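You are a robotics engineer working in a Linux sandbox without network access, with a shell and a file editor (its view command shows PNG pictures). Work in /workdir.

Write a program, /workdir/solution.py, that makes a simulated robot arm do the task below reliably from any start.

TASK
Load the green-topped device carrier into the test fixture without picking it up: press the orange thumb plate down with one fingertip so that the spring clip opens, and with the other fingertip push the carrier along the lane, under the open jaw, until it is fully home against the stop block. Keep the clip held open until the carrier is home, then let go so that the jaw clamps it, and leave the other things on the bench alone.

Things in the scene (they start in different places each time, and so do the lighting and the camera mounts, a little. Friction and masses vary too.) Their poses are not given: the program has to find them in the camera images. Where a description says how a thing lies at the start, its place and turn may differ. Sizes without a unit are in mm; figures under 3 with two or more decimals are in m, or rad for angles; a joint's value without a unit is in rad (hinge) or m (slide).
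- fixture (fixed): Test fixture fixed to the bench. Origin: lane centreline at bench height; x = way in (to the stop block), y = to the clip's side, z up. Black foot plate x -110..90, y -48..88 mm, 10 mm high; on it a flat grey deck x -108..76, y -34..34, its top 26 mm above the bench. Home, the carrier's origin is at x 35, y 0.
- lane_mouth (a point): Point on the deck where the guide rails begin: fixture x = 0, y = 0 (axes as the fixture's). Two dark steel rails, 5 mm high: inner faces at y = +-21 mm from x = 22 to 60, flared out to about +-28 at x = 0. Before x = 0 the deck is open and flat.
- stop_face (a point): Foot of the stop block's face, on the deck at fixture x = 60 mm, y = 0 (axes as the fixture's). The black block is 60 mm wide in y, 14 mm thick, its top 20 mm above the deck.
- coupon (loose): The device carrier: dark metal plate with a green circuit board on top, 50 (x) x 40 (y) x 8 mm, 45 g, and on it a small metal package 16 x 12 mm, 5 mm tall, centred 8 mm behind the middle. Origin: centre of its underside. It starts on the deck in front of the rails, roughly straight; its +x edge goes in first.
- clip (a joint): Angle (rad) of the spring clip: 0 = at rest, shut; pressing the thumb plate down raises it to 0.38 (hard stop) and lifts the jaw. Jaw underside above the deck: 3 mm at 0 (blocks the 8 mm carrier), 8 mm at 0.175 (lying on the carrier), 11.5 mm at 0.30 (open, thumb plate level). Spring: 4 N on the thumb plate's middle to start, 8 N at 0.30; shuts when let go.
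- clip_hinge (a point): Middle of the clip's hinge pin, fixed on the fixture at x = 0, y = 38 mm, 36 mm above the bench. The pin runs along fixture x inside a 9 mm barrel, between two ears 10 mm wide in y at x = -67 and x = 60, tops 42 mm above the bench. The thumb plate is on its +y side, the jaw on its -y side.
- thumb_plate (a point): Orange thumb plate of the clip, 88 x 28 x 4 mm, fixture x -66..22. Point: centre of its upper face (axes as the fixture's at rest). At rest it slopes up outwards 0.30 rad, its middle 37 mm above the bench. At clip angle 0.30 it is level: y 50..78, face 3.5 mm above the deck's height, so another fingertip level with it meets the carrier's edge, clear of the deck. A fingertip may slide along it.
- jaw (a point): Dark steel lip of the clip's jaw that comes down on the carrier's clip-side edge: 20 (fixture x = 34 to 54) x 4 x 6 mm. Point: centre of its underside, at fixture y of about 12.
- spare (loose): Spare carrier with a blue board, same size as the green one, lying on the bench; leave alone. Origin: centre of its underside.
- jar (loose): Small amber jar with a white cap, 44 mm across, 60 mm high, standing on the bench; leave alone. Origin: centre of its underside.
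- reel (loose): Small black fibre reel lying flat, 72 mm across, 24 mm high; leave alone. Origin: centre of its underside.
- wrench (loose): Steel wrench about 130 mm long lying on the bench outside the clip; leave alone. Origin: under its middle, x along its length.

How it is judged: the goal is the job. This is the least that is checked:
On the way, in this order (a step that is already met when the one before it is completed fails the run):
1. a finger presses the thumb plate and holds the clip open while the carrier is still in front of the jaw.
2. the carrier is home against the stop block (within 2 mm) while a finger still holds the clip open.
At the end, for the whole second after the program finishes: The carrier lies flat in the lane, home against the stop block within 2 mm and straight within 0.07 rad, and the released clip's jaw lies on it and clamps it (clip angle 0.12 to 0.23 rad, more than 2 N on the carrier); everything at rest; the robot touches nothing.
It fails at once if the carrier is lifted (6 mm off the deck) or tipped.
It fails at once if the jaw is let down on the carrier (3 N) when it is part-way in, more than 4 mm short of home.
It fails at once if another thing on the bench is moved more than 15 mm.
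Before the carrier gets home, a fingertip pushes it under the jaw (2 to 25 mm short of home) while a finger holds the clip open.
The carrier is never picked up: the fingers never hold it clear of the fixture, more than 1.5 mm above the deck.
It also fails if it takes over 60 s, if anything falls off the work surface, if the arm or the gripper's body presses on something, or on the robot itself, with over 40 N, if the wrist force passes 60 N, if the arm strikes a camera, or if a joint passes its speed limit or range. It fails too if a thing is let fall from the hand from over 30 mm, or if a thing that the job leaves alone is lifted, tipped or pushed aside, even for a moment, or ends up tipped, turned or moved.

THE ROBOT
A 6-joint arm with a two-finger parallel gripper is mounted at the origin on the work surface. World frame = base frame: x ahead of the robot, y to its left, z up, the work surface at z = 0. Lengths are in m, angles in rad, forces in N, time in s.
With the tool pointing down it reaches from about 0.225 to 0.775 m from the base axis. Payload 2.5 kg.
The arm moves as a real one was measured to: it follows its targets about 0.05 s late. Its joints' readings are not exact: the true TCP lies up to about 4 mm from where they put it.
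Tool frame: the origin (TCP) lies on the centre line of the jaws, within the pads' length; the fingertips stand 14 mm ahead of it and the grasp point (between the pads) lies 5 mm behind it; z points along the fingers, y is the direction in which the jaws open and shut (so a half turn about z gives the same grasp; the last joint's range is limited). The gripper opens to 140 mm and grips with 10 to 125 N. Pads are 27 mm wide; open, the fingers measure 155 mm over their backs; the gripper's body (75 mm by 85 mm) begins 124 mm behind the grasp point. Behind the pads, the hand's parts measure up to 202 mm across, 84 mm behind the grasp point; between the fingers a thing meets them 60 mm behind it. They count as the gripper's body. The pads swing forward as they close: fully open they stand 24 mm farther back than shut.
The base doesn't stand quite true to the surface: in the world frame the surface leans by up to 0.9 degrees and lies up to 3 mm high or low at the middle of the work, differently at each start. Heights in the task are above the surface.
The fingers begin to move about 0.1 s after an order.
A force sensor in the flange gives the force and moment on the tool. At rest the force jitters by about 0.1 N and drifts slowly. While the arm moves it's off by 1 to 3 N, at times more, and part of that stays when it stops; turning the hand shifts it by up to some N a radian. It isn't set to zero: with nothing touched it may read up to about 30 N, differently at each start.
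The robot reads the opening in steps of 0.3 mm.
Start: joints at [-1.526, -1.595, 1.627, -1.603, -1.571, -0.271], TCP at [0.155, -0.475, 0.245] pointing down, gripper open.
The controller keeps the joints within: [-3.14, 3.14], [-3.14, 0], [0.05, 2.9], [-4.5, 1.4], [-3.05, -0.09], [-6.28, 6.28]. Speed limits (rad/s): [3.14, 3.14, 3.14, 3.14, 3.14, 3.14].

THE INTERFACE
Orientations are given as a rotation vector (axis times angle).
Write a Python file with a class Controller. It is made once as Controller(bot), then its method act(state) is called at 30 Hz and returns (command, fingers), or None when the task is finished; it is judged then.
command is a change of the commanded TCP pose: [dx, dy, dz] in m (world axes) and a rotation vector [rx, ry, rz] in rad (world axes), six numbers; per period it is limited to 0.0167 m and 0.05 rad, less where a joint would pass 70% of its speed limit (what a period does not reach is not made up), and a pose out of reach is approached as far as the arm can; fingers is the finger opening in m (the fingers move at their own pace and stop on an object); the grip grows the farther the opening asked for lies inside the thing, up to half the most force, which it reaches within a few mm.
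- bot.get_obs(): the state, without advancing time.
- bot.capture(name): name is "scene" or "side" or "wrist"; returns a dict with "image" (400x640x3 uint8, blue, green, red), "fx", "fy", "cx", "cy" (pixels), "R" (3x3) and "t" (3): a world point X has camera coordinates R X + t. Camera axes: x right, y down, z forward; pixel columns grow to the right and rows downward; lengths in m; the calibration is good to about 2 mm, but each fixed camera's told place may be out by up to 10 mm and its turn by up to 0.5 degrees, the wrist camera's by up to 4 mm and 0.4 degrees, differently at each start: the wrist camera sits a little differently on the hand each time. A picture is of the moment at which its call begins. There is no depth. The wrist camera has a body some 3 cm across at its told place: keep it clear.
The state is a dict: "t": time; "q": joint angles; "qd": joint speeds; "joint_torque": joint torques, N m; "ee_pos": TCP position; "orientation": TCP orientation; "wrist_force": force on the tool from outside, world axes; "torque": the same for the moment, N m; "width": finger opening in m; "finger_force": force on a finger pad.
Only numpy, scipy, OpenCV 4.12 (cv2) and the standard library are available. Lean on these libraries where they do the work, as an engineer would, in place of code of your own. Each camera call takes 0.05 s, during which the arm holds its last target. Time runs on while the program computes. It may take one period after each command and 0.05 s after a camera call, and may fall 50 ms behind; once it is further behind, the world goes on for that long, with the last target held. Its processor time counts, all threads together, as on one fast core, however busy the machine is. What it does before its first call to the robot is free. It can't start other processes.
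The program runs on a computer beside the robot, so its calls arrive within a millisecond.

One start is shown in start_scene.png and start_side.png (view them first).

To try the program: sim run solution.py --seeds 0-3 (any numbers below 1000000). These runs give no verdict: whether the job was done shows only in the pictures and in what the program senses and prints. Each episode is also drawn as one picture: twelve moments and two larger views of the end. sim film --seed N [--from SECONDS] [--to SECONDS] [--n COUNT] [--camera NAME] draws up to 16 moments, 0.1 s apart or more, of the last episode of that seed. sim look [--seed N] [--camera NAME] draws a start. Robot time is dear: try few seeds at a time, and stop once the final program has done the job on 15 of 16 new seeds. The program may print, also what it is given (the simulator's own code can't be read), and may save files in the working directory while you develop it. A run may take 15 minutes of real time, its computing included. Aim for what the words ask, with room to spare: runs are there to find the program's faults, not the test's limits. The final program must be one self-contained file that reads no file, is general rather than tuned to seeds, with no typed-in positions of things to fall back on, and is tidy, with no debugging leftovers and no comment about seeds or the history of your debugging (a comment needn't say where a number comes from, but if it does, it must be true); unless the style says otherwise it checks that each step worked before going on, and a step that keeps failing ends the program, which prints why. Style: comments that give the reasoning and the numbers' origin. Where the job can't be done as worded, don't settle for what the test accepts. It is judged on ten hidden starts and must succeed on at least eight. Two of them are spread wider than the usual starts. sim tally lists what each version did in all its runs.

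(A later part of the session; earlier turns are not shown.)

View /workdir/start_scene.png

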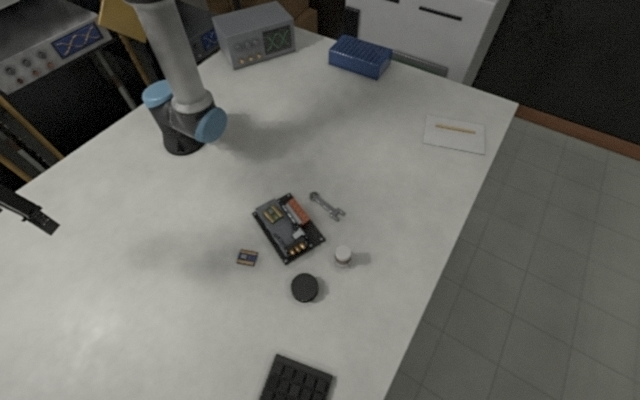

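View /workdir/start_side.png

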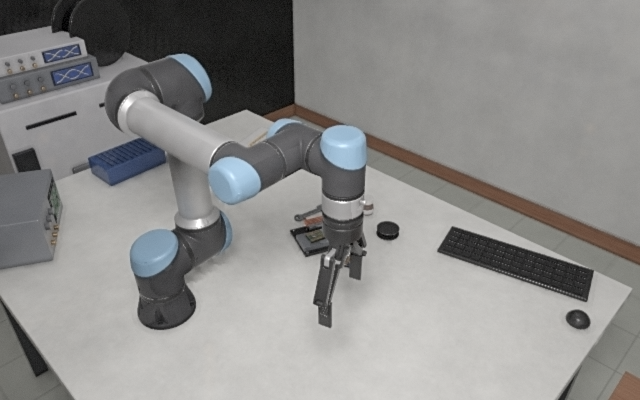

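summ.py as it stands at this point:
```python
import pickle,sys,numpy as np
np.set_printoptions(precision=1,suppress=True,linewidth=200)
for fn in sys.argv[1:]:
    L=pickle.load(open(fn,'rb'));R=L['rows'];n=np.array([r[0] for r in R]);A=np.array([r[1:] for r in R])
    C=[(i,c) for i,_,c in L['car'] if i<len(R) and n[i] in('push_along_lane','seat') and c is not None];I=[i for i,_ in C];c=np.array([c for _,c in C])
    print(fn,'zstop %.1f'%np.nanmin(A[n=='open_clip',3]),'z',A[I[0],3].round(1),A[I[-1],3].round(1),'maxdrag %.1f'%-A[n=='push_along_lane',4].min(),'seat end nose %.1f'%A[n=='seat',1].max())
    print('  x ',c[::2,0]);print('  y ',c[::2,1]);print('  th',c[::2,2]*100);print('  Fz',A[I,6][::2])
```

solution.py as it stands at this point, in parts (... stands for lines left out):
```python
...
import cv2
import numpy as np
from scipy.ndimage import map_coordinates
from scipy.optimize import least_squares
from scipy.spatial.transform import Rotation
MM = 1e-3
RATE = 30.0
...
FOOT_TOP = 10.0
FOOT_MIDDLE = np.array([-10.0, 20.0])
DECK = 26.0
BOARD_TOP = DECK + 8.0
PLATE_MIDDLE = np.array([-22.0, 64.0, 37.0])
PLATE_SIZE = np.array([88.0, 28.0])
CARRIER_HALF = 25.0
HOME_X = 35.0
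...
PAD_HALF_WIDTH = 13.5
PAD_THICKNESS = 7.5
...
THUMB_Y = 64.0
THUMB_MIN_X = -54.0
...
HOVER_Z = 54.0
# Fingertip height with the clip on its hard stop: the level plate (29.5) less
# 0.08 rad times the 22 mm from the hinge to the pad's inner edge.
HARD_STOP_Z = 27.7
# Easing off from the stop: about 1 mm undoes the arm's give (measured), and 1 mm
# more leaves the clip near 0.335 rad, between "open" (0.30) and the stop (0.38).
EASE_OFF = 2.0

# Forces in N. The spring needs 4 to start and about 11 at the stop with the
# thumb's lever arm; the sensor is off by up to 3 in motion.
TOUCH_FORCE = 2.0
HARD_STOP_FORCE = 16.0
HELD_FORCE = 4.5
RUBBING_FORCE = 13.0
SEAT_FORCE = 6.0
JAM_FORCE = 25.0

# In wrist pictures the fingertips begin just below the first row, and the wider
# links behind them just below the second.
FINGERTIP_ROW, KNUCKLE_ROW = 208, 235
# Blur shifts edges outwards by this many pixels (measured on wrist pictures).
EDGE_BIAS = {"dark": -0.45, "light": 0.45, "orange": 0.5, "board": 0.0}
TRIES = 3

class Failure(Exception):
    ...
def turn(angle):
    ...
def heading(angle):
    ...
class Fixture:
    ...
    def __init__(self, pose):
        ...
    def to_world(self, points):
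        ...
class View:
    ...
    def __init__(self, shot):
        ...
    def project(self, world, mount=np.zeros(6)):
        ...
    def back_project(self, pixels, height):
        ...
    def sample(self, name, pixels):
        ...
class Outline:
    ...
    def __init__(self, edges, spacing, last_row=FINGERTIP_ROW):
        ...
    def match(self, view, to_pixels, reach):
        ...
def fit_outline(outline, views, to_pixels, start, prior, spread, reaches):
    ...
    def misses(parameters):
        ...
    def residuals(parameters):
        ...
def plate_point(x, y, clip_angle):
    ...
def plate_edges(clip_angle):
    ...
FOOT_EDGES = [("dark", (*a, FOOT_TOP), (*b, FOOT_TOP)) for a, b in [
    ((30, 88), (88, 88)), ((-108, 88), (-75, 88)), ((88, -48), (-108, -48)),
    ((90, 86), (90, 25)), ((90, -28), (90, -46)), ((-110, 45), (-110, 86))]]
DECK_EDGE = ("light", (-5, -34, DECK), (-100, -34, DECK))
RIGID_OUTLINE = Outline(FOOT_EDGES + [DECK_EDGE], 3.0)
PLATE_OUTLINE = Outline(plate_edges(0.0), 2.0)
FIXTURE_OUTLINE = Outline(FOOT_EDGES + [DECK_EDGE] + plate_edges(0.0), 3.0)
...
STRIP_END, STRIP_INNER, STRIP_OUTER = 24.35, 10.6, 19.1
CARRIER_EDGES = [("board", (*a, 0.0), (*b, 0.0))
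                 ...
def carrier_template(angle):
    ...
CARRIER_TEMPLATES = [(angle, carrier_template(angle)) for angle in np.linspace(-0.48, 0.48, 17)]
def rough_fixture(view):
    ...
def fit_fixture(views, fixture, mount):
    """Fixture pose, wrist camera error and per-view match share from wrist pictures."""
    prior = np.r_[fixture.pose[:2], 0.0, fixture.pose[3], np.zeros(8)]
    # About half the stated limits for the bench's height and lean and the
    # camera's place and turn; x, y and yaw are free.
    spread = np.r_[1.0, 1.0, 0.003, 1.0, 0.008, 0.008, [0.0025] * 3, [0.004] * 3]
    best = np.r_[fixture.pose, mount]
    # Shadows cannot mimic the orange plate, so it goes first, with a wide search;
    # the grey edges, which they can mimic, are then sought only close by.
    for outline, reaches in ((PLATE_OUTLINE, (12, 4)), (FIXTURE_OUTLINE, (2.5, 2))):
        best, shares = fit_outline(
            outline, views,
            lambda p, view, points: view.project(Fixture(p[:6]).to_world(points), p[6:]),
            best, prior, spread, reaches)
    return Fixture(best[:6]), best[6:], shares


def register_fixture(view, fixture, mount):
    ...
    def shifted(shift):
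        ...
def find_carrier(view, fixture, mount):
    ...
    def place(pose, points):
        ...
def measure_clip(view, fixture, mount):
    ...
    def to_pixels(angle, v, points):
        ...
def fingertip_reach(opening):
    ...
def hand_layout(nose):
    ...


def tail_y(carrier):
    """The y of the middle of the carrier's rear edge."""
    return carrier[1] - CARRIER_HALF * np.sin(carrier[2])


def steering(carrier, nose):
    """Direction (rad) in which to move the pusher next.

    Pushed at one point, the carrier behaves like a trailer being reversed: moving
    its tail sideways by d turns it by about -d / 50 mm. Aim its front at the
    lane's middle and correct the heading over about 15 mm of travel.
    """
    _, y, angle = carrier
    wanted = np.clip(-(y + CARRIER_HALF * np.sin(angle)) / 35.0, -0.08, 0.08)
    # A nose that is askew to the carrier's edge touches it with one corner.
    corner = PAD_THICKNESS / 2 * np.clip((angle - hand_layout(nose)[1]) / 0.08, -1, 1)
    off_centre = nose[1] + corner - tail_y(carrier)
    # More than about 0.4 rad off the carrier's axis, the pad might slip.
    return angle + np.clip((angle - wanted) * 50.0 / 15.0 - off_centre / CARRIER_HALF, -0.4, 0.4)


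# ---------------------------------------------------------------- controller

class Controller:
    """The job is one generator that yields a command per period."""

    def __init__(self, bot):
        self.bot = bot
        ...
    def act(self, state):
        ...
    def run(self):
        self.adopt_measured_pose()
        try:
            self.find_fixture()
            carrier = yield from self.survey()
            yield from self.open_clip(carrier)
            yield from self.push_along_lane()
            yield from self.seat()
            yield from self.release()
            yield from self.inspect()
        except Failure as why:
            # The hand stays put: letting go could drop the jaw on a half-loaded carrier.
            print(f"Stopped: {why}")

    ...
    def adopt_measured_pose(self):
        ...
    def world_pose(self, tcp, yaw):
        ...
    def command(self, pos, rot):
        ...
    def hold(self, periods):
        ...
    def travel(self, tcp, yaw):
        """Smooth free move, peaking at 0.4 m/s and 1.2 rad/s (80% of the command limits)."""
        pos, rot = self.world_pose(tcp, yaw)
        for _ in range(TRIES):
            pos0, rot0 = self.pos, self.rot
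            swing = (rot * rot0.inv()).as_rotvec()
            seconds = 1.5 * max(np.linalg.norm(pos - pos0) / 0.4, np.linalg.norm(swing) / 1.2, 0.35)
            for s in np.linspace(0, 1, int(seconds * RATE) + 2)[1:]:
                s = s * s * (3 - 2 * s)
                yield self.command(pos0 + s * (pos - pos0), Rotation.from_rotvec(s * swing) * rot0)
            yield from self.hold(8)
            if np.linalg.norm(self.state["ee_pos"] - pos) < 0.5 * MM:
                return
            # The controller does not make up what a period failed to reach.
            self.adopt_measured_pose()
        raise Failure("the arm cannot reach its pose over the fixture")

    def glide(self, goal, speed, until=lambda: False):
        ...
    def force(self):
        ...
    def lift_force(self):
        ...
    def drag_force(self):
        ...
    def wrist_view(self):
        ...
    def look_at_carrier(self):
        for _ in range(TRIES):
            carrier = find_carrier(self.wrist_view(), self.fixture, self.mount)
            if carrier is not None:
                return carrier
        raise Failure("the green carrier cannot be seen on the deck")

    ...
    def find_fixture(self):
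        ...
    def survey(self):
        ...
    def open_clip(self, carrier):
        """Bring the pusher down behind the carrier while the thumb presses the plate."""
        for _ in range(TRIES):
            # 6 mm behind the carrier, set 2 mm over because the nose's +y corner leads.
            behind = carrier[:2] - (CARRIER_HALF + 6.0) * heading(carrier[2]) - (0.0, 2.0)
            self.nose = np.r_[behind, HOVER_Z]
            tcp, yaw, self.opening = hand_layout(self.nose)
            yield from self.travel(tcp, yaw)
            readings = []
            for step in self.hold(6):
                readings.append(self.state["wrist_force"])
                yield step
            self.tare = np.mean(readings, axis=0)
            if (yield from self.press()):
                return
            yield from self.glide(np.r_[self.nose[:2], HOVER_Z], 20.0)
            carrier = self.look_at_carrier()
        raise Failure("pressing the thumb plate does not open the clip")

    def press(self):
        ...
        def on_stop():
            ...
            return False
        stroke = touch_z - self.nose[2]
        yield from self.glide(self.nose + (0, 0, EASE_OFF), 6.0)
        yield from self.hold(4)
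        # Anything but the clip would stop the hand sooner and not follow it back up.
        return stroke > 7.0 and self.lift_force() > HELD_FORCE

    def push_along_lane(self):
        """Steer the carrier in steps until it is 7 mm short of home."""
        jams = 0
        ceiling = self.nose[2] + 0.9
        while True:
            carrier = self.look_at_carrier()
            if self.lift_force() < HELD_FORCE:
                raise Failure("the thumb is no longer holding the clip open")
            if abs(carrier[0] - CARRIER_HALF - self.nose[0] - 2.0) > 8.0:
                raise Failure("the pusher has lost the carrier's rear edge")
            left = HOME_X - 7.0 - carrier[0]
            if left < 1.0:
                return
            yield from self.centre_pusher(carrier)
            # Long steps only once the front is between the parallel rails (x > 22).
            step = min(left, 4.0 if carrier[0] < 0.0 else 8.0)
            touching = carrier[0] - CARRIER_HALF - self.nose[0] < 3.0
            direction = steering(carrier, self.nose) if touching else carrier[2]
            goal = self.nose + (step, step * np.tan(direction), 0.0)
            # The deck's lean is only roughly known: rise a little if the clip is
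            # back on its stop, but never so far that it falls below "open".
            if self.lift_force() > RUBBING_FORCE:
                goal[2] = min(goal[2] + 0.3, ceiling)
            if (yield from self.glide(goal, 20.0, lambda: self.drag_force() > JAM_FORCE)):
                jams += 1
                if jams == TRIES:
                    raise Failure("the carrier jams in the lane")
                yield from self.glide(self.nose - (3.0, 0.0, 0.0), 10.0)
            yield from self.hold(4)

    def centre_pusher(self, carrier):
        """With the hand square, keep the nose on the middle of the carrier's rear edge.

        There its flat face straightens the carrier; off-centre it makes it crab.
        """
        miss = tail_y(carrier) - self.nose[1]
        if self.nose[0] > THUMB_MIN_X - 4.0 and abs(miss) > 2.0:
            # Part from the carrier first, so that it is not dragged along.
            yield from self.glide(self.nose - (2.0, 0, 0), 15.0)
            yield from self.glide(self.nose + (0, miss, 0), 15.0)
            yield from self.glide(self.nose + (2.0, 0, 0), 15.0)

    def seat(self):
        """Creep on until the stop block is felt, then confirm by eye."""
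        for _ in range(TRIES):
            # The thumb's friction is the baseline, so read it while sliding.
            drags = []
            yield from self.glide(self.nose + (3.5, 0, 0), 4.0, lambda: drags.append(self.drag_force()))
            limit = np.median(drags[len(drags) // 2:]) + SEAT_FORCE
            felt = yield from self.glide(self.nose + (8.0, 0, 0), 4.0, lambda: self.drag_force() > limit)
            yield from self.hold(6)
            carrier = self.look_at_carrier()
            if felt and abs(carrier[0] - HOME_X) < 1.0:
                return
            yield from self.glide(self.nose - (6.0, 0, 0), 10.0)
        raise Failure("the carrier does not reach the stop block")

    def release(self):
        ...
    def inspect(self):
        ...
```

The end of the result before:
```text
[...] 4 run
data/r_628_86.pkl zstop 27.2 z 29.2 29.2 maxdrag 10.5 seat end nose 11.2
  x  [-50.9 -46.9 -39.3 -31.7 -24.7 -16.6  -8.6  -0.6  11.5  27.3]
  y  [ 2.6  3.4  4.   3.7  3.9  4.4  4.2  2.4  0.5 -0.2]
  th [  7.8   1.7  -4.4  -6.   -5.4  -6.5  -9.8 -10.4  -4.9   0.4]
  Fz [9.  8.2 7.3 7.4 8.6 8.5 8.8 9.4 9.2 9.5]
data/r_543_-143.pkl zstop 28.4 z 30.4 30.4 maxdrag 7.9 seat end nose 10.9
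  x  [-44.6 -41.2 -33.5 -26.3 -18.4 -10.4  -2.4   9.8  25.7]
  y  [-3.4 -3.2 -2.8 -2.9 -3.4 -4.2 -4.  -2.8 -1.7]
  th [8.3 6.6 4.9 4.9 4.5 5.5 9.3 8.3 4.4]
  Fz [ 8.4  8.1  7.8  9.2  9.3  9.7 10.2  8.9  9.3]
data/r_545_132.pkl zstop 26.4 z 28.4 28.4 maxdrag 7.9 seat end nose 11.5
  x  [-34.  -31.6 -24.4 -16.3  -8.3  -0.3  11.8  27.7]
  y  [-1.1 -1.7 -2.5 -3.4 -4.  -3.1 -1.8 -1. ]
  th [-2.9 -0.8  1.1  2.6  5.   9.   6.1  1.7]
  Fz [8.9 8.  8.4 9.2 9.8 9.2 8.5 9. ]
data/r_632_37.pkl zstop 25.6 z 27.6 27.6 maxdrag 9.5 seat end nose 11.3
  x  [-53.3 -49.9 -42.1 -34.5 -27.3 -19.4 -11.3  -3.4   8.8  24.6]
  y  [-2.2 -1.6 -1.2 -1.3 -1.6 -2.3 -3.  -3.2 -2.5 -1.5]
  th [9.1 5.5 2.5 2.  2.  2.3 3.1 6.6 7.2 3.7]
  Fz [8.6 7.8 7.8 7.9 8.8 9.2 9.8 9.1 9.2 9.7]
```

```bash
cd /workdir; python3 - <<'E'
s=open('solution.py').read()
def rep(a,b):
    global s
    assert s.count(a)==1,a
    s=s.replace(a,b)
a=s.index("def steering(");b=s.index("# ---------------------------------------------------------------- controller")
s=s[:a]+'''def hand_is_square(nose):
    """Within 4 mm of the thumb, the pusher leaves the hand under 0.07 rad askew."""
    return nose[0] > THUMB_MIN_X - 4.0


def steering(carrier, nose):
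    """Direction (rad) in which to move the pusher next."""
    if hand_is_square(nose):
        # The flat nose squares the carrier and takes it along, so long as it moves
        # within about 0.15 rad (half the nose over half the carrier) of straight.
        return np.clip(-nose[1] / 20.0, -0.1, 0.1)
    # Pushed by the nose's +y corner, the carrier is like a trailer being reversed:
    # moving its tail sideways by d turns it by about -d / 40 mm (measured). Aim
    # its front at the lane's middle and correct the heading over 15 mm of travel.
    _, y, angle = carrier
    wanted = np.clip(-(y + CARRIER_HALF * np.sin(angle)) / 35.0, -0.06, 0.06)
    off_centre = nose[1] + PAD_THICKNESS / 2 - tail_y(carrier)
    # More than about 0.4 rad off the carrier's axis, the pad might slip.
    return angle + np.clip((angle - wanted) * 40.0 / 15.0 - off_centre / CARRIER_HALF, -0.4, 0.4)


'''+s[b:]
rep("if self.nose[0] > THUMB_MIN_X - 4.0 and","if hand_is_square(self.nose) and")
rep("abs(miss) > 2.0","abs(miss) > 1.5")
open('solution.py','w').write(s)
E
cat solution.py dbg_tail.py > dbg.py; sim run dbg.py --seeds 11-14; python3 summ.py $(ls -tr data/r_*|tail -4)
```

```text
seed 11: ran (28.27 s)
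  peaks (forces smoothed over 0.04 s; joint_speed as a share of its limit): {'wrist_N': 19.29, 'joint_speed': 0.42}
  printed:
    Loaded: carrier -0.1 mm from home, turned 0.000 rad, clip at 0.168 rad
    data/r_640_-102.pkl [ 640.19 -102.02   -2.54 -425.74  -11.4    -5.27] [ 0.59  2.85  4.39 -2.54  6.14 -0.51] [0.89 0.92 0.83] 3
    start [-55.62   3.    -0.09] misses 0
seed 12: ran (27.3 s)
  peaks (forces smoothed over 0.04 s; joint_speed as a share of its limit): {'wrist_N': 21.11, 'joint_speed': 0.43}
  printed:
    Loaded: carrier 0.4 mm from home, turned -0.012 rad, clip at 0.160 rad
    data/r_542_27.pkl [ 541.81   27.83    0.22 -284.7    -2.82   -3.83] [ 0.17 -0.21 -0.16 -1.72 -2.28  0.68] [0.86 0.9  0.77] 3
    start [-50.03  -2.33  -0.1 ] misses 0
seed 13: ran (28.63 s)
  peaks (forces smoothed over 0.04 s; joint_speed as a share of its limit): {'wrist_N': 17.82, 'joint_speed': 0.43}
  printed:
    Loaded: carrier -0.2 mm from home, turned -0.003 rad, clip at 0.172 rad
    data/r_552_85.pkl [ 552.5    85.11    0.25 -216.33   -8.25   12.29] [1.65 1.52 0.1  2.18 4.12 0.21] [0.9  0.91 0.82] 3
    start [-57.47   3.31  -0.12] misses 0
seed 14: ran (25.97 s)
  peaks (forces smoothed over 0.04 s; joint_speed as a share of its limit): {'wrist_N': 19.93, 'joint_speed': 0.43}
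  printed:
    Loaded: carrier -0.5 mm from home, turned -0.001 rad, clip at 0.169 rad
    data/r_536_30.pkl [536.19  30.97  -0.82 326.6   -9.96  -8.29] [ 1.79  2.82  1.91  1.2  -4.03  1.55] [0.9  0.91 0.82] 3
    start [-40.72   0.1    0.05] misses 0
seed 11 drawn, picture: /workdir/pics/film_22_11.png
seed 12 drawn, picture: /workdir/pics/film_22_12.png
seed 13 drawn, picture: /workdir/pics/film_22_13.png
seed 14 drawn, picture: /workdir/pics/film_22_14.png
4 run
data/r_536_30.pkl zstop 25.8 z 27.8 27.8 maxdrag 7.7 seat end nose 11.4
  x  [-40.8 -37.8 -30.2 -22.8 -14.7  -6.8   1.2  17.3  28. ]
  y  [ 0.   0.4  0.5  0.3  0.1  0.1  0.  -0.  -0. ]
  th [5.3 2.7 0.3 0.3 0.5 0.4 0.4 0.5 0.6]
  Fz [9.  7.5 8.5 8.9 9.5 9.  9.  8.5 9.4]
data/r_542_27.pkl zstop 25.0 z 27.0 27.0 maxdrag 11.1 seat end nose 11.0
  x  [-50.2 -46.8 -39.  -31.4 -24.3 -16.4  -8.3  -0.3  11.5  27.6]
  y  [-2.4 -3.4 -4.9 -5.6 -5.6 -5.1 -3.8 -2.6 -2.  -1.1]
  th [-9.7 -6.6 -0.2  2.8 -0.1 -1.   1.1  2.9  0.4 -1.1]
  Fz [8.7 8.3 8.4 8.2 8.6 9.5 9.3 9.4 9.2 8.8]
data/r_640_-102.pkl zstop 25.4 z 27.4 27.4 maxdrag 8.5 seat end nose 11.4
  x  [-55.9 -52.2 -44.5 -36.9 -29.3 -22.  -14.   -6.    2.   18.   27.9]
  y  [ 3.1  2.3  0.9 -0.1 -0.7 -0.6 -0.6 -0.5 -0.4 -0.4 -0.3]
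  th [-8.8 -7.4 -4.5 -2.2 -0.3 -0.2 -0.   0.  -0.1  0.1  0.4]
  Fz [8.4 7.6 7.1 7.9 7.3 8.5 9.3 8.9 9.4 9.4 8.5]
data/r_552_85.pkl zstop 25.8 z 27.8 27.8 maxdrag 7.0 seat end nose 11.2
  x  [-57.9 -53.8 -46.  -38.4 -30.6 -23.5 -15.5  -7.4   0.5  16.6  28. ]
  y  [ 3.2  2.   0.3 -0.9 -1.7 -1.5 -1.1 -0.8 -0.6 -0.4 -0.3]
  th [-11.8  -9.1  -4.3  -1.1   0.8  -0.5  -0.4  -0.4  -0.1   0.1   0.1]
  Fz [8.  7.7 6.7 7.3 7.  8.7 9.2 9.  9.5 8.9 9.4]
```

```bash
cd /workdir; python3 - <<'E'
import pickle,glob,os,numpy as np
for fn in sorted(glob.glob('data/r_*'),key=os.path.getmtime)[-11:]:
    L=pickle.load(open(fn,'rb'));R=L['rows'];n=np.array([r[0] for r in R]);A=np.array([r[1:] for r in R])
    k=(n=='push_along_lane');s=n=='seat'
    print('seat x %.2f'%L['car'][-2][2][0],'Fz %.1f..%.1f'%(A[k,6].min(),A[k,6].max()),'seat s %.1f'%(s.sum()/30))
s=open('solution.py').read()
def rep(a,b):
    global s
    assert s.count(a)==1,a
    s=s.replace(a,b)
a=s.index("# Forces in N.");b=s.index("# In wrist pictures the fingertips")
s=s[:a]+'''# Forces in N. The spring takes 4 to start and, as measured, 7 to 10 held open;
# the sensor is off by up to 3 in motion. Sliding, the thumb drags by up to 11.
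TOUCH_FORCE = 2.0
HELD_FORCE = 3.0        # less than this, and the thumb is off the plate
RUBBING_FORCE = 13.0    # more than this, and the clip is resting on its stop
HARD_STOP_FORCE = 16.0
SEAT_FORCE = 6.0        # on top of the thumb's drag
JAM_FORCE = 25.0        # well under the 60 allowed at the wrist

'''+s[b:]
rep('''    # About half the stated limits for the bench's height and lean and the
    # camera's place and turn; x, y and yaw are free.
''','''    # Deviations of the order of the stated limits on the bench's height and lean
    # and the camera's place and turn; x, y and yaw are free.
''')
rep('''        for _ in range(TRIES):
            # The thumb's friction is the baseline, so read it while sliding.
            drags = []
            yield from self.glide(self.nose + (3.5, 0, 0), 4.0, lambda: drags.append(self.drag_force()))
''','''        for _ in range(TRIES):
            # The thumb's friction is the baseline, so read it once it is sliding.
            drags = []
            for step in self.glide(self.nose + (3.5, 0, 0), 4.0):
                drags.append(self.drag_force())
                yield step
''')
rep("if felt and abs(carrier[0] - HOME_X) < 1.0:","if felt and carrier[0] > HOME_X - 1.2:")
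rep('''        ceiling = self.nose[2] + 0.9
''','''        ceiling = self.nose[2] + 0.9    # 0.035 rad of clip angle
''')
rep('''            if abs(carrier[0] - CARRIER_HALF - self.nose[0] - 2.0) > 8.0:
''','''            gap = carrier[0] - CARRIER_HALF - self.nose[0]
            if not -6.0 < gap < 10.0:
''')
rep('''            touching = carrier[0] - CARRIER_HALF - self.nose[0] < 3.0
            direction = steering(carrier, self.nose) if touching else carrier[2]
''','''            direction = steering(carrier, self.nose) if gap < 3.0 else carrier[2]
''')
rep('''            # 6 mm behind the carrier, set 2 mm over because the nose's +y corner leads.
''','''            # 6 mm behind the carrier, and 2 mm over because the nose's +y corner leads.
''')
rep('''            self.tare = np.mean''','''            # The sensor has an offset that shifts with the hand's turn: zero it here.
            self.tare = np.mean''')
open('solution.py','w').write(s)
E
sed -n '/^class Controller/,$p' solution.py; sim run solution.py --seeds 100-103
```

```text
seat x 34.79 Fz 7.6..10.4 seat s 2.2
seat x 34.99 Fz 7.2..10.3 seat s 2.2
seat x 35.04 Fz 8.3..9.6 seat s 2.4
seat x 35.28 Fz 6.3..9.7 seat s 2.5
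seat x 35.11 Fz 7.2..10.3 seat s 2.2
seat x 35.10 Fz 7.3..9.8 seat s 2.3
seat x 34.89 Fz 6.8..10.3 seat s 2.2
seat x 35.50 Fz 7.3..9.8 seat s 2.3
seat x 34.47 Fz 7.2..11.3 seat s 2.2
seat x 35.05 Fz 6.6..9.6 seat s 2.2
seat x 35.46 Fz 6.2..9.7 seat s 2.2
class Controller:
    """The job is one generator that yields a command per period."""

    def __init__(self, bot):
        self.bot = bot
        self.state = None
        self.pos = self.rot = None      # commanded TCP pose, world
        self.opening = 60.0
        self.nose = None                # commanded place of the pusher's nose
        self.fixture = None
        self.mount = np.zeros(6)
        self.tare = np.zeros(3)
        self.job = self.run()

    def act(self, state):
        self.state = state
        return next(self.job, None)

    def run(self):
        self.adopt_measured_pose()
        try:
            self.find_fixture()
            carrier = yield from self.survey()
            yield from self.open_clip(carrier)
            yield from self.push_along_lane()
            yield from self.seat()
            yield from self.release()
            yield from self.inspect()
        except Failure as why:
            # The hand stays put: letting go could drop the jaw on a half-loaded carrier.
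            print(f"Stopped: {why}")

    # ---- motion and sensing

    def adopt_measured_pose(self):
        self.pos = np.array(self.state["ee_pos"])
        self.rot = Rotation.from_rotvec(self.state["orientation"])

    def world_pose(self, tcp, yaw):
        """Fingers down; at yaw 0 the wrist camera is on the stop block's side."""
        return self.fixture.to_world(tcp), self.fixture.rot * turn(yaw) * Rotation.from_euler("x", np.pi)

    def command(self, pos, rot):
        change = np.r_[pos - self.pos, (rot * self.rot.inv()).as_rotvec()]
        self.pos, self.rot = pos, rot
        return change, self.opening * MM

    def hold(self, periods):
        for _ in range(periods):
            yield np.zeros(6), self.opening * MM

    def travel(self, tcp, yaw):
        """Smooth free move, peaking at 0.4 m/s and 1.2 rad/s (80% of the command limits)."""
        pos, rot = self.world_pose(tcp, yaw)
        for _ in range(TRIES):
            pos0, rot0 = self.pos, self.rot
            swing = (rot * rot0.inv()).as_rotvec()
            seconds = 1.5 * max(np.linalg.norm(pos - pos0) / 0.4, np.linalg.norm(swing) / 1.2, 0.35)
            for s in np.linspace(0, 1, int(seconds * RATE) + 2)[1:]:
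                s = s * s * (3 - 2 * s)
                yield self.command(pos0 + s * (pos - pos0), Rotation.from_rotvec(s * swing) * rot0)
            yield from self.hold(8)
            if np.linalg.norm(self.state["ee_pos"] - pos) < 0.5 * MM:
                return
            # The controller does not make up what a period failed to reach.
            self.adopt_measured_pose()
        raise Failure("the arm cannot reach its pose over the fixture")

    def glide(self, goal, speed, until=lambda: False):
        """Move the pusher's nose straight at speed (mm/s); True if until() cut it short."""
        periods = int(np.ceil(np.linalg.norm(goal - self.nose) / speed * RATE))
        for nose in np.linspace(self.nose, goal, periods + 1)[1:]:
            if until():
                return True
            self.nose = nose
            tcp, yaw, self.opening = hand_layout(nose)
            yield self.command(*self.world_pose(tcp, yaw))
        return until()

    def force(self):
        return self.fixture.rot.inv().apply(self.state["wrist_force"] - self.tare)

    def lift_force(self):
        return self.force()[2]

    def drag_force(self):
        return -self.force()[0]

    def wrist_view(self):
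        return View(self.bot.capture("wrist"))

    def look_at_carrier(self):
        for _ in range(TRIES):
            carrier = find_carrier(self.wrist_view(), self.fixture, self.mount)
            if carrier is not None:
                return carrier
        raise Failure("the green carrier cannot be seen on the deck")

    # ---- the steps

    def find_fixture(self):
        for camera in ("scene", "side") * TRIES:
            self.fixture = rough_fixture(View(self.bot.capture(camera)))
            if self.fixture is not None:
                return
        raise Failure("no fixed camera shows the orange thumb plate")

    def survey(self):
        """Fit the fixture and the camera's mount; returns the carrier's pose.

        A mounting error turns with the hand and the fixture does not, so views
        1.6 rad apart separate the two. Each keeps the fixture ahead of the
        fingers, and the fingertips above the tallest loose thing (60).
        """
        for _ in range(TRIES):
            views = []
            for yaw, back, height in ((-0.8, 85, 130), (0.8, 85, 130), (0.0, 100, 95)):
                yield from self.travel(np.r_[FOOT_MIDDLE - back * heading(yaw), height], yaw)
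                views.append(self.wrist_view())
                if len(views) == 1:
                    # The fixed camera's estimate is too coarse to start the edge search.
                    self.fixture = rough_fixture(views[0]) or self.fixture
                self.fixture, self.mount, shares = fit_fixture(views, self.fixture, self.mount)
            # A sound fit matches 0.8 to 0.9 of the outline; the rest is out of sight.
            if shares.min() > 0.65:
                return self.look_at_carrier()
            self.mount = np.zeros(6)
        raise Failure("the fixture's outline does not fit the wrist pictures")

    def open_clip(self, carrier):
        """Bring the pusher down behind the carrier while the thumb presses the plate."""
        for _ in range(TRIES):
            # 6 mm behind the carrier, and 2 mm over because the nose's +y corner leads.
            behind = carrier[:2] - (CARRIER_HALF + 6.0) * heading(carrier[2]) - (0.0, 2.0)
            self.nose = np.r_[behind, HOVER_Z]
            tcp, yaw, self.opening = hand_layout(self.nose)
            yield from self.travel(tcp, yaw)
            readings = []
            for step in self.hold(6):
                readings.append(self.state["wrist_force"])
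                yield step
            # The sensor has an offset that shifts with the hand's turn: zero it here.
            self.tare = np.mean(readings, axis=0)
            if (yield from self.press()):
                return
            yield from self.glide(np.r_[self.nose[:2], HOVER_Z], 20.0)
            carrier = self.look_at_carrier()
        raise Failure("pressing the thumb plate does not open the clip")

    def press(self):
        """Down through the spring's stroke to the hard stop; True if it felt like the clip."""
        lowest = np.r_[self.nose[:2], HARD_STOP_Z - 10.0]
        if not (yield from self.glide(lowest, 12.0, lambda: self.lift_force() > TOUCH_FORCE)):
            return False
        touch_z = self.nose[2]

        def on_stop():
            return self.lift_force() > HARD_STOP_FORCE

        # The stroke is 10 to 13 mm; only its last part needs to be slow.
        yield from self.glide(self.nose - (0, 0, 7.0), 10.0, on_stop)
        if not (yield from self.glide(lowest, 3.0, on_stop)):
            return False
        stroke = touch_z - self.nose[2]
        yield from self.glide(self.nose + (0, 0, EASE_OFF), 6.0)
        yield from self.hold(4)
        # Anything but the clip would stop the hand sooner and not follow it back up.
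        return stroke > 7.0 and self.lift_force() > HELD_FORCE

    def push_along_lane(self):
        """Steer the carrier in steps until it is 7 mm short of home."""
        jams = 0
        ceiling = self.nose[2] + 0.9    # 0.035 rad of clip angle
        while True:
            carrier = self.look_at_carrier()
            if self.lift_force() < HELD_FORCE:
                raise Failure("the thumb is no longer holding the clip open")
            gap = carrier[0] - CARRIER_HALF - self.nose[0]
            if not -6.0 < gap < 10.0:
                raise Failure("the pusher has lost the carrier's rear edge")
            left = HOME_X - 7.0 - carrier[0]
            if left < 1.0:
                return
            yield from self.centre_pusher(carrier)
            # Long steps only once the front is between the parallel rails (x > 22).
            step = min(left, 4.0 if carrier[0] < 0.0 else 8.0)
            direction = steering(carrier, self.nose) if gap < 3.0 else carrier[2]
            goal = self.nose + (step, step * np.tan(direction), 0.0)
            # The deck's lean is only roughly known: rise a little if the clip is
            # back on its stop, but never so far that it falls below "open".
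            if self.lift_force() > RUBBING_FORCE:
                goal[2] = min(goal[2] + 0.3, ceiling)
            if (yield from self.glide(goal, 20.0, lambda: self.drag_force() > JAM_FORCE)):
                jams += 1
                if jams == TRIES:
                    raise Failure("the carrier jams in the lane")
                yield from self.glide(self.nose - (3.0, 0.0, 0.0), 10.0)
            yield from self.hold(4)

    def centre_pusher(self, carrier):
        """With the hand square, keep the nose on the middle of the carrier's rear edge.

        There its flat face straightens the carrier; off-centre it makes it crab.
        """
        miss = tail_y(carrier) - self.nose[1]
        if hand_is_square(self.nose) and abs(miss) > 1.5:
            # Part from the carrier first, so that it is not dragged along.
            yield from self.glide(self.nose - (2.0, 0, 0), 15.0)
            yield from self.glide(self.nose + (0, miss, 0), 15.0)
            yield from self.glide(self.nose + (2.0, 0, 0), 15.0)

    def seat(self):
        """Creep on until the stop block is felt, then confirm by eye."""
        for _ in range(TRIES):
            # The thumb's friction is the baseline, so read it once it is sliding.
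            drags = []
            for step in self.glide(self.nose + (3.5, 0, 0), 4.0):
                drags.append(self.drag_force())
                yield step
            limit = np.median(drags[len(drags) // 2:]) + SEAT_FORCE
            felt = yield from self.glide(self.nose + (8.0, 0, 0), 4.0, lambda: self.drag_force() > limit)
            yield from self.hold(6)
            carrier = self.look_at_carrier()
            if felt and carrier[0] > HOME_X - 1.2:
                return
            yield from self.glide(self.nose - (6.0, 0, 0), 10.0)
        raise Failure("the carrier does not reach the stop block")

    def release(self):
        """Part from the carrier first, or the rising pad would drag its tail up."""
        yield from self.glide(self.nose - (3.0, 0, 0), 8.0)
        yield from self.glide(self.nose + (0, 0, 8.0), 8.0)
        yield from self.glide(np.r_[self.nose[:2], HOVER_Z + 10.0], 50.0)

    def inspect(self):
        """Look from the side away from the clip, where its swing shows best."""
        yield from self.travel(np.array([-80.0, -25.0, 110.0]), 0.0)
        self.fixture = register_fixture(self.wrist_view(), self.fixture, self.mount)
        for _ in range(TRIES):
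            x, _, angle = self.look_at_carrier()
            clip = measure_clip(self.wrist_view(), self.fixture, self.mount)
            result = f"carrier {HOME_X - x:.1f} mm from home, turned {angle:.3f} rad, clip at {clip:.3f} rad"
            if abs(HOME_X - x) < 2.0 and abs(angle) < 0.07 and 0.12 < clip < 0.23:
                print(f"Loaded: {result}")
                return
        raise Failure(f"the last check failed: {result}")
seed 100: ran (25.25 s)
  peaks (forces smoothed over 0.04 s; joint_speed as a share of its limit): {'wrist_N': 19.32, 'joint_speed': 0.42}
  printed:
    Loaded: carrier -0.0 mm from home, turned -0.007 rad, clip at 0.164 rad
seed 101: ran (27.85 s)
  peaks (forces smoothed over 0.04 s; joint_speed as a share of its limit): {'wrist_N': 20.13, 'joint_speed': 0.43}
  printed:
    Loaded: carrier 0.0 mm from home, turned -0.003 rad, clip at 0.171 rad
seed 102: ran (26.17 s)
  peaks (forces smoothed over 0.04 s; joint_speed as a share of its limit): {'wrist_N': 19.02, 'joint_speed': 0.43}
  printed:
    Loaded: carrier -0.4 mm from home, turned -0.002 rad, clip at 0.172 rad
seed 103: ran (24.8 s)
  peaks (forces smoothed over 0.04 s; joint_speed as a share of its limit): {'wrist_N': 19.01, 'joint_speed': 0.41}
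  printed:
    Loaded: carrier -0.1 mm from home, turned -0.002 rad, clip at 0.170 rad
seed 100 drawn, picture: /workdir/pics/film_26_100.png
seed 101 drawn, picture: /workdir/pics/film_26_101.png
seed 102 drawn, picture: /workdir/pics/film_26_102.png
seed 103 drawn, picture: /workdir/pics/film_26_103.png
4 run
```

```bash
cd /workdir; sim run solution.py --seeds 104-109 | grep -v drawn
```

View /workdir/pics/film_26_101.png

```text
seed 104: ran (27.7 s)
  peaks (forces smoothed over 0.04 s; joint_speed as a share of its limit): {'wrist_N': 19.02, 'joint_speed': 0.42}
  printed:
    Loaded: carrier -0.2 mm from home, turned 0.001 rad, clip at 0.161 rad
seed 105: ran (27.37 s)
  peaks (forces smoothed over 0.04 s; joint_speed as a share of its limit): {'wrist_N': 18.62, 'joint_speed': 0.44}
  printed:
    Loaded: carrier -0.1 mm from home, turned 0.010 rad, clip at 0.160 rad
seed 106: ran (24.98 s)
  peaks (forces smoothed over 0.04 s; joint_speed as a share of its limit): {'wrist_N': 20.67, 'joint_speed': 0.43}
  printed:
    Loaded: carrier -0.3 mm from home, turned -0.002 rad, clip at 0.176 rad
seed 107: ran (25.92 s)
  peaks (forces smoothed over 0.04 s; joint_speed as a share of its limit): {'wrist_N': 20.52, 'joint_speed': 0.43}
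  printed:
    Loaded: carrier 0.1 mm from home, turned -0.002 rad, clip at 0.166 rad
seed 108: ran (27.28 s)
  peaks (forces smoothed over 0.04 s; joint_speed as a share of its limit): {'wrist_N': 20.06, 'joint_speed': 0.43}
  printed:
    Loaded: carrier -0.4 mm from home, turned 0.001 rad, clip at 0.171 rad
seed 109: ran (26.97 s)
  peaks (forces smoothed over 0.04 s; joint_speed as a share of its limit): {'wrist_N': 19.59, 'joint_speed': 0.42}
  printed:
    Loaded: carrier -0.0 mm from home, turned -0.007 rad, clip at 0.173 rad
6 run
```

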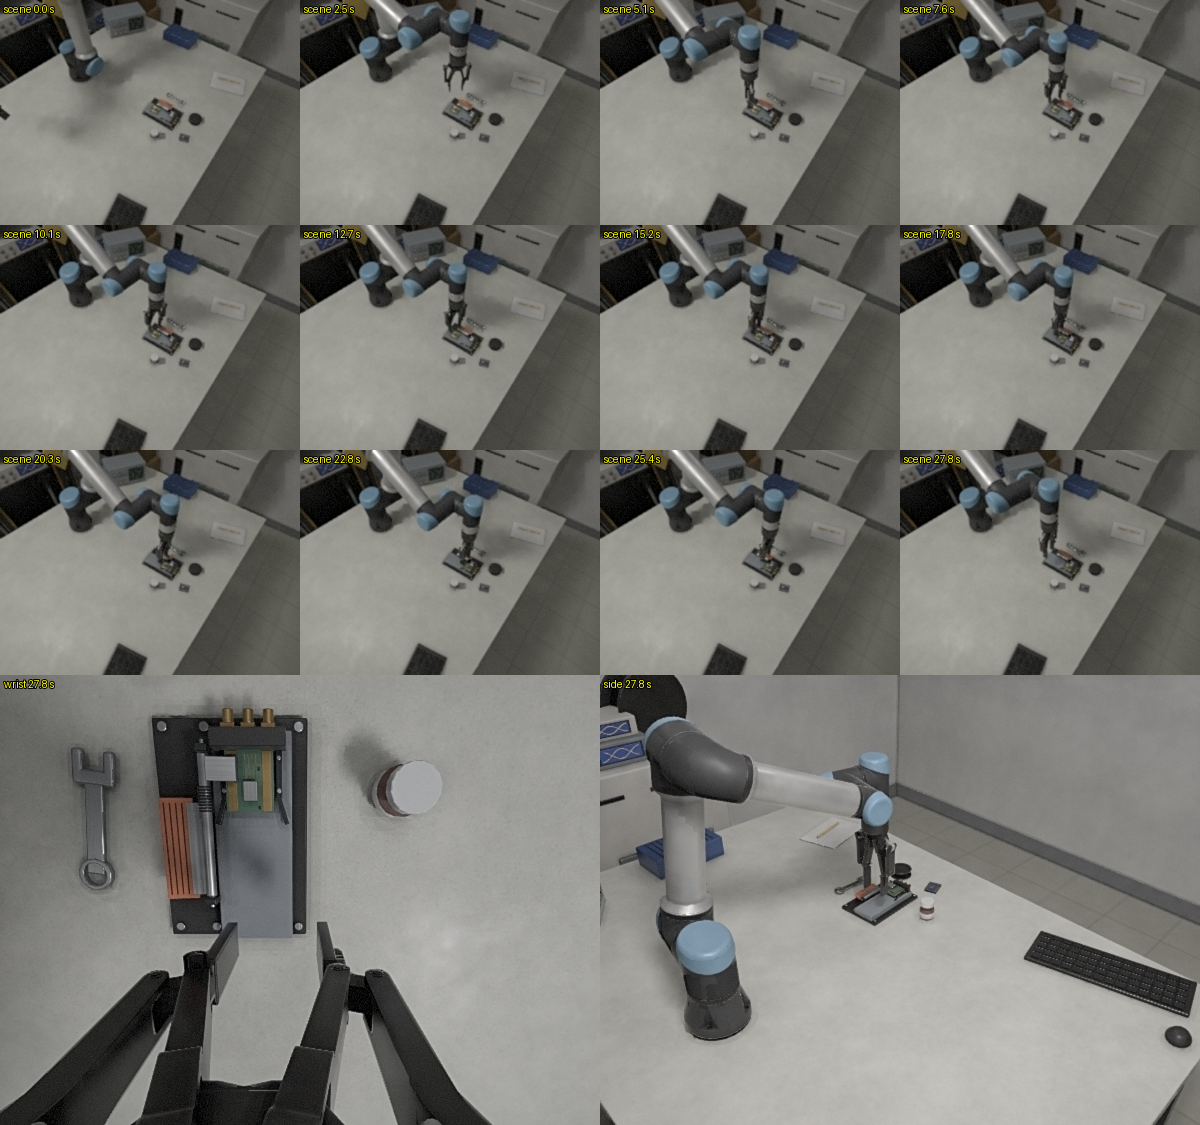

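```bash
cd /workdir; sim run solution.py --seeds 110-115 | grep -v drawn; python3 - <<'E'
import cv2,glob,numpy as np
W=[];S=[]
for s in range(100,116):
    im=cv2.imread(glob.glob(f'pics/film_*_{s}.png')[0])
    W.append(cv2.resize(im[690:950,110:350],None,fx=1.6,fy=1.6,interpolation=cv2.INTER_CUBIC))
    S.append(cv2.resize(np.hstack([im[70:175,90:230],im[520:625,990:1130]]),None,fx=1.6,fy=1.6,interpolation=cv2.INTER_CUBIC))
g=lambda L:np.vstack([np.hstack(L[i:i+4]) for i in range(0,16,4)])
cv2.imwrite('m.png',g(W));cv2.imwrite('m2.png',g(S))
E
sim tally
```

View /workdir/m.png

View /workdir/m2.png

```text
seed 110: ran (27.48 s)
  peaks (forces smoothed over 0.04 s; joint_speed as a share of its limit): {'wrist_N': 20.47, 'joint_speed': 0.43}
  printed:
    Loaded: carrier -0.3 mm from home, turned -0.006 rad, clip at 0.173 rad
seed 111: ran (24.62 s)
  peaks (forces smoothed over 0.04 s; joint_speed as a share of its limit): {'wrist_N': 18.76, 'joint_speed': 0.42}
  printed:
    Loaded: carrier -0.2 mm from home, turned 0.002 rad, clip at 0.165 rad
seed 112: ran (28.63 s)
  peaks (forces smoothed over 0.04 s; joint_speed as a share of its limit): {'wrist_N': 20.56, 'joint_speed': 0.45}
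  printed:
    Loaded: carrier -0.1 mm from home, turned 0.002 rad, clip at 0.170 rad
seed 113: ran (27.78 s)
  peaks (forces smoothed over 0.04 s; joint_speed as a share of its limit): {'wrist_N': 20.11, 'joint_speed': 0.43}
  printed:
    Loaded: carrier 0.1 mm from home, turned -0.006 rad, clip at 0.163 rad
seed 114: ran (26.0 s)
  peaks (forces smoothed over 0.04 s; joint_speed as a share of its limit): {'wrist_N': 20.44, 'joint_speed': 0.44}
  printed:
    Loaded: carrier 0.1 mm from home, turned 0.003 rad, clip at 0.176 rad
seed 115: ran (27.95 s)
  peaks (forces smoothed over 0.04 s; joint_speed as a share of its limit): {'wrist_N': 19.63, 'joint_speed': 0.41}
  printed:
    Loaded: carrier -0.3 mm from home, turned 0.001 rad, clip at 0.174 rad
6 run
version 1, probe0.py: 2 runs, on seeds 1-2; peak wrist force 0 N, highest fall 0 mm, largest shift of a thing to be left alone 0 mm
version 2, probe1.py: 3 runs, on seeds 1-2,5; peak wrist force 4 N, highest fall 0 mm, largest shift of a thing to be left alone 0 mm
version 3, dbg.py: 1 runs, on seeds 5; peak wrist force 28 N, highest fall 0 mm, largest shift of a thing to be left alone 0 mm
version 4, dbg.py: 4 runs, on seeds 0-3; peak wrist force 22 N, highest fall 0 mm, largest shift of a thing to be left alone 0 mm
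version 5, dbg.py: 4 runs, on seeds 3-4,6-7; peak wrist force 22 N, highest fall 0 mm, largest shift of a thing to be left alone 0 mm
version 6, dbg.py: 4 runs, on seeds 7-10; peak wrist force 20 N, highest fall 0 mm, largest shift of a thing to be left alone 0 mm
version 7, dbg.py: 4 runs, on seeds 11-14; peak wrist force 21 N, highest fall 0 mm, largest shift of a thing to be left alone 0 mm
version 8, solution.py as it stands: 16 runs, on seeds 100-115; peak wrist force 21 N, highest fall 0 mm, largest shift of a thing to be left alone 0 mm
```

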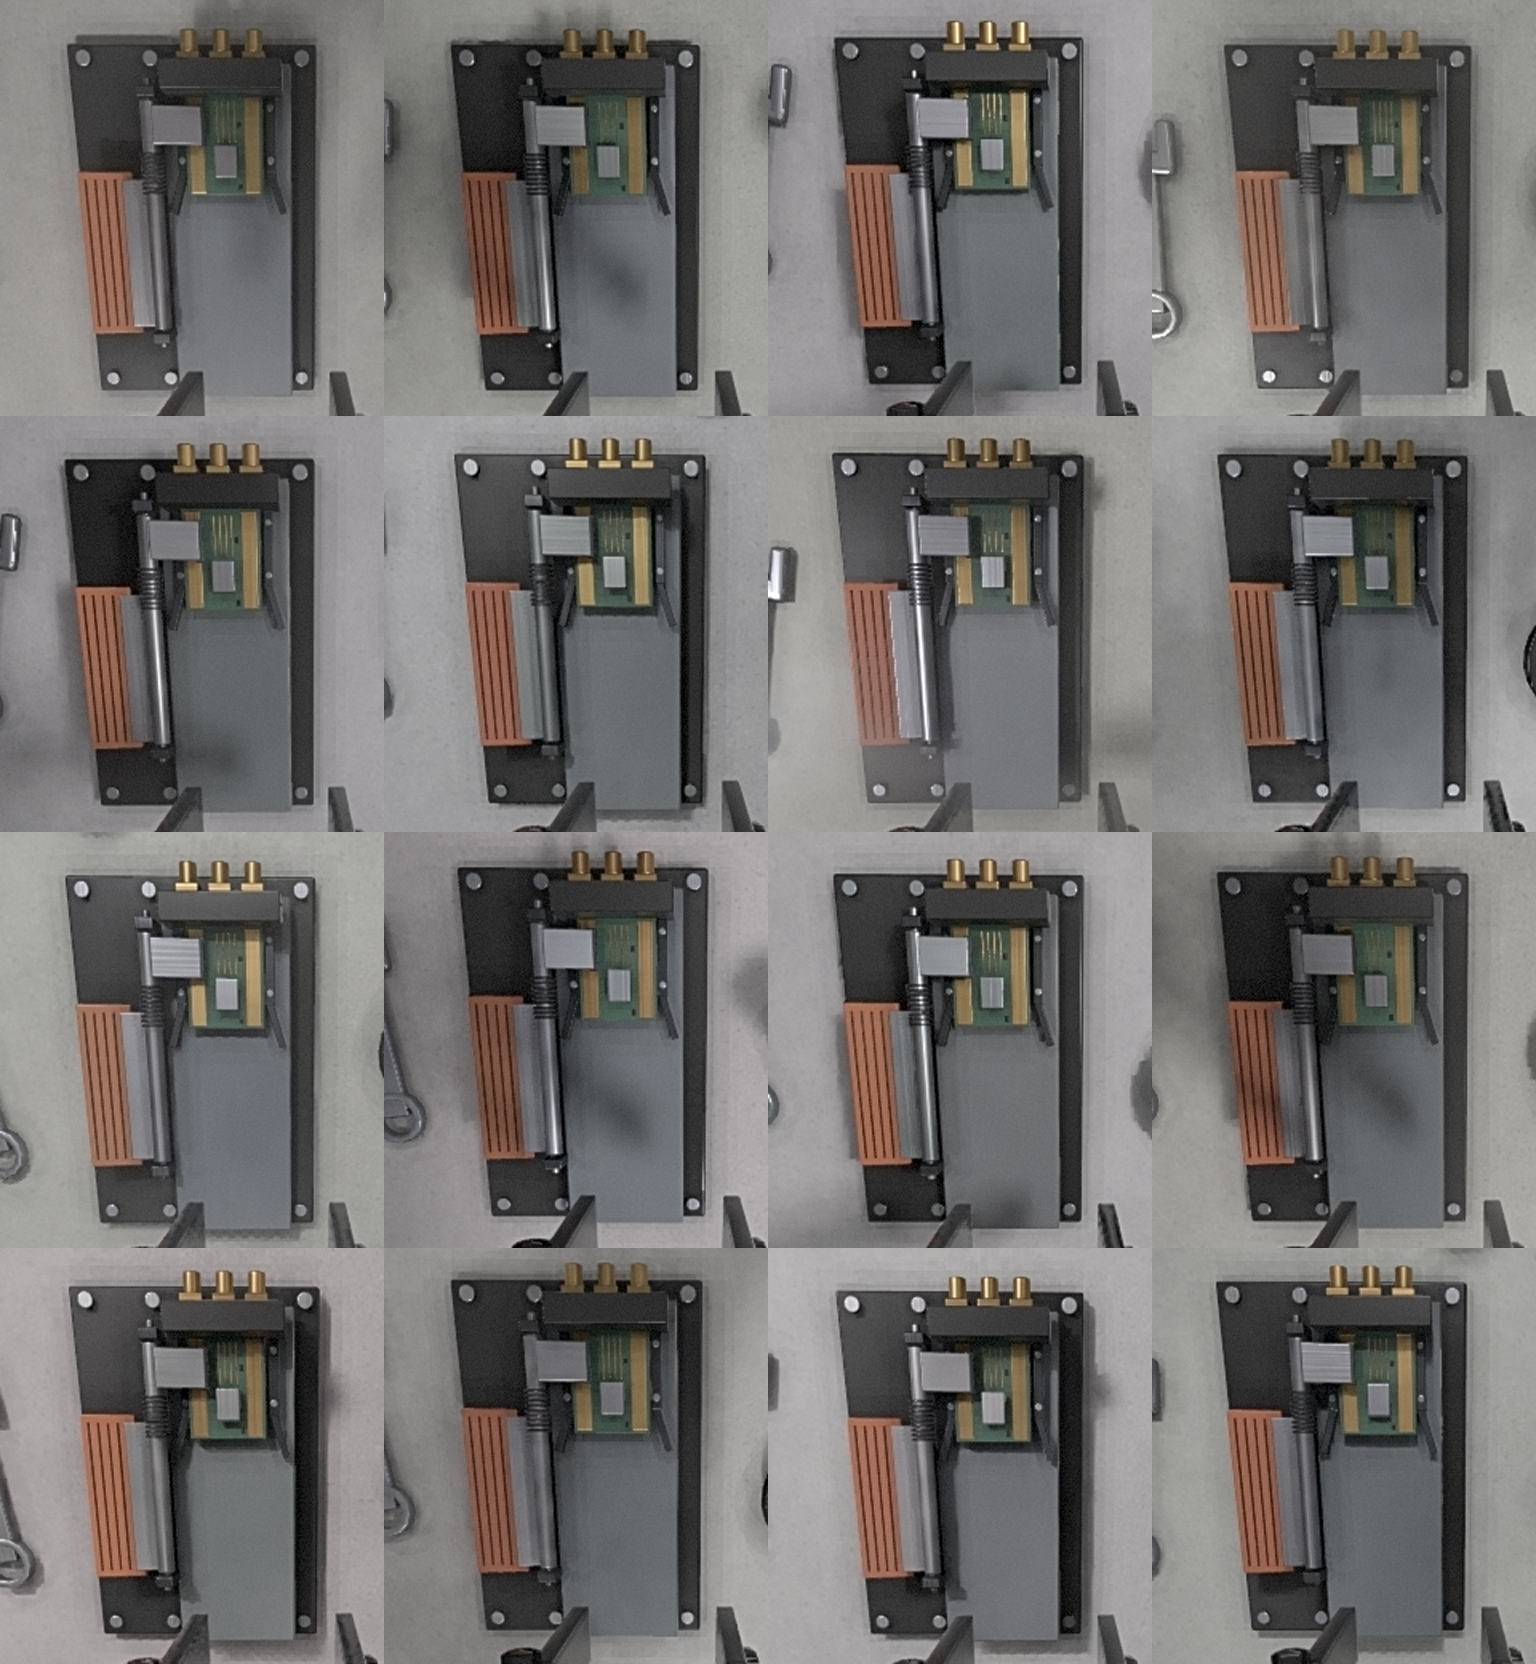

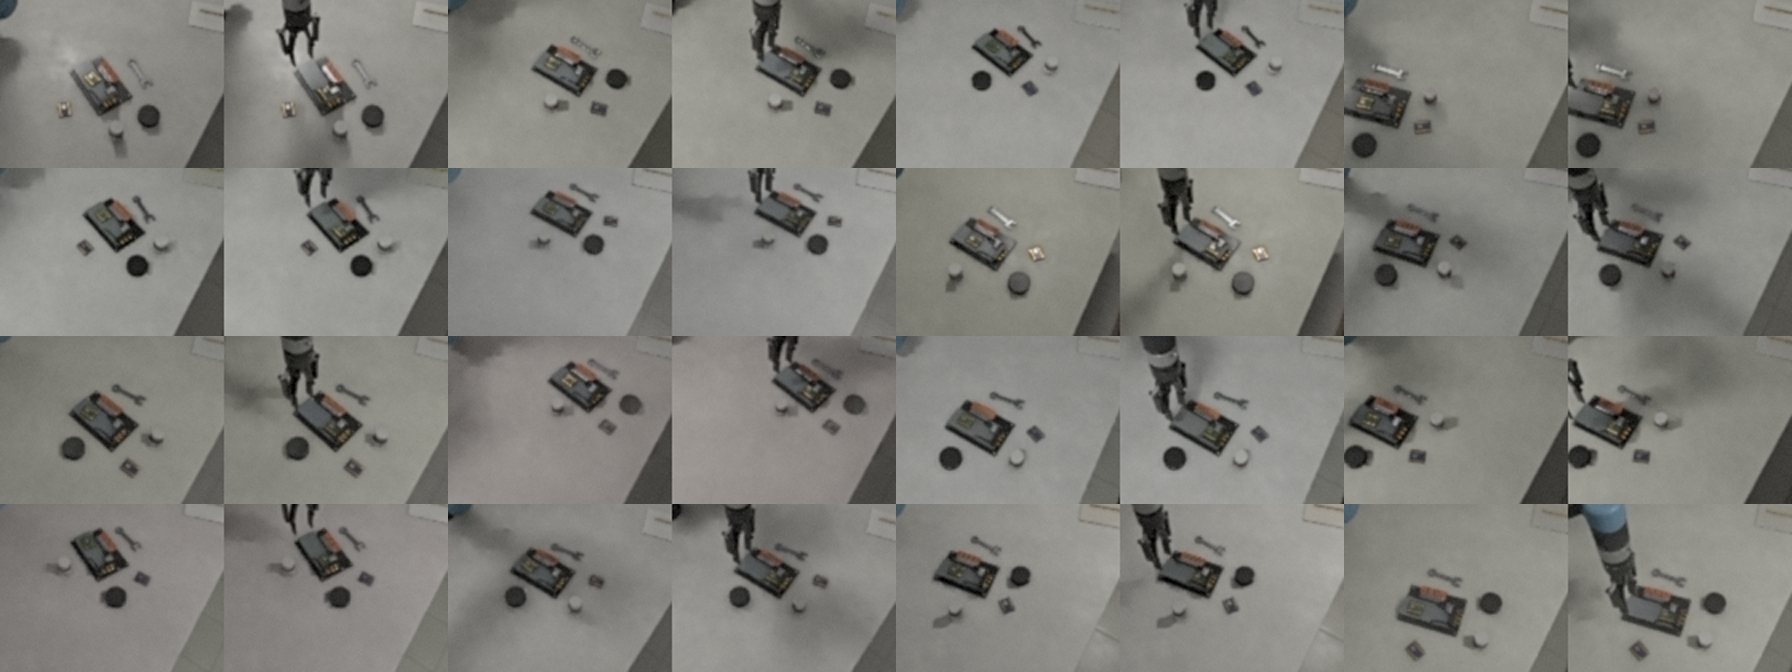

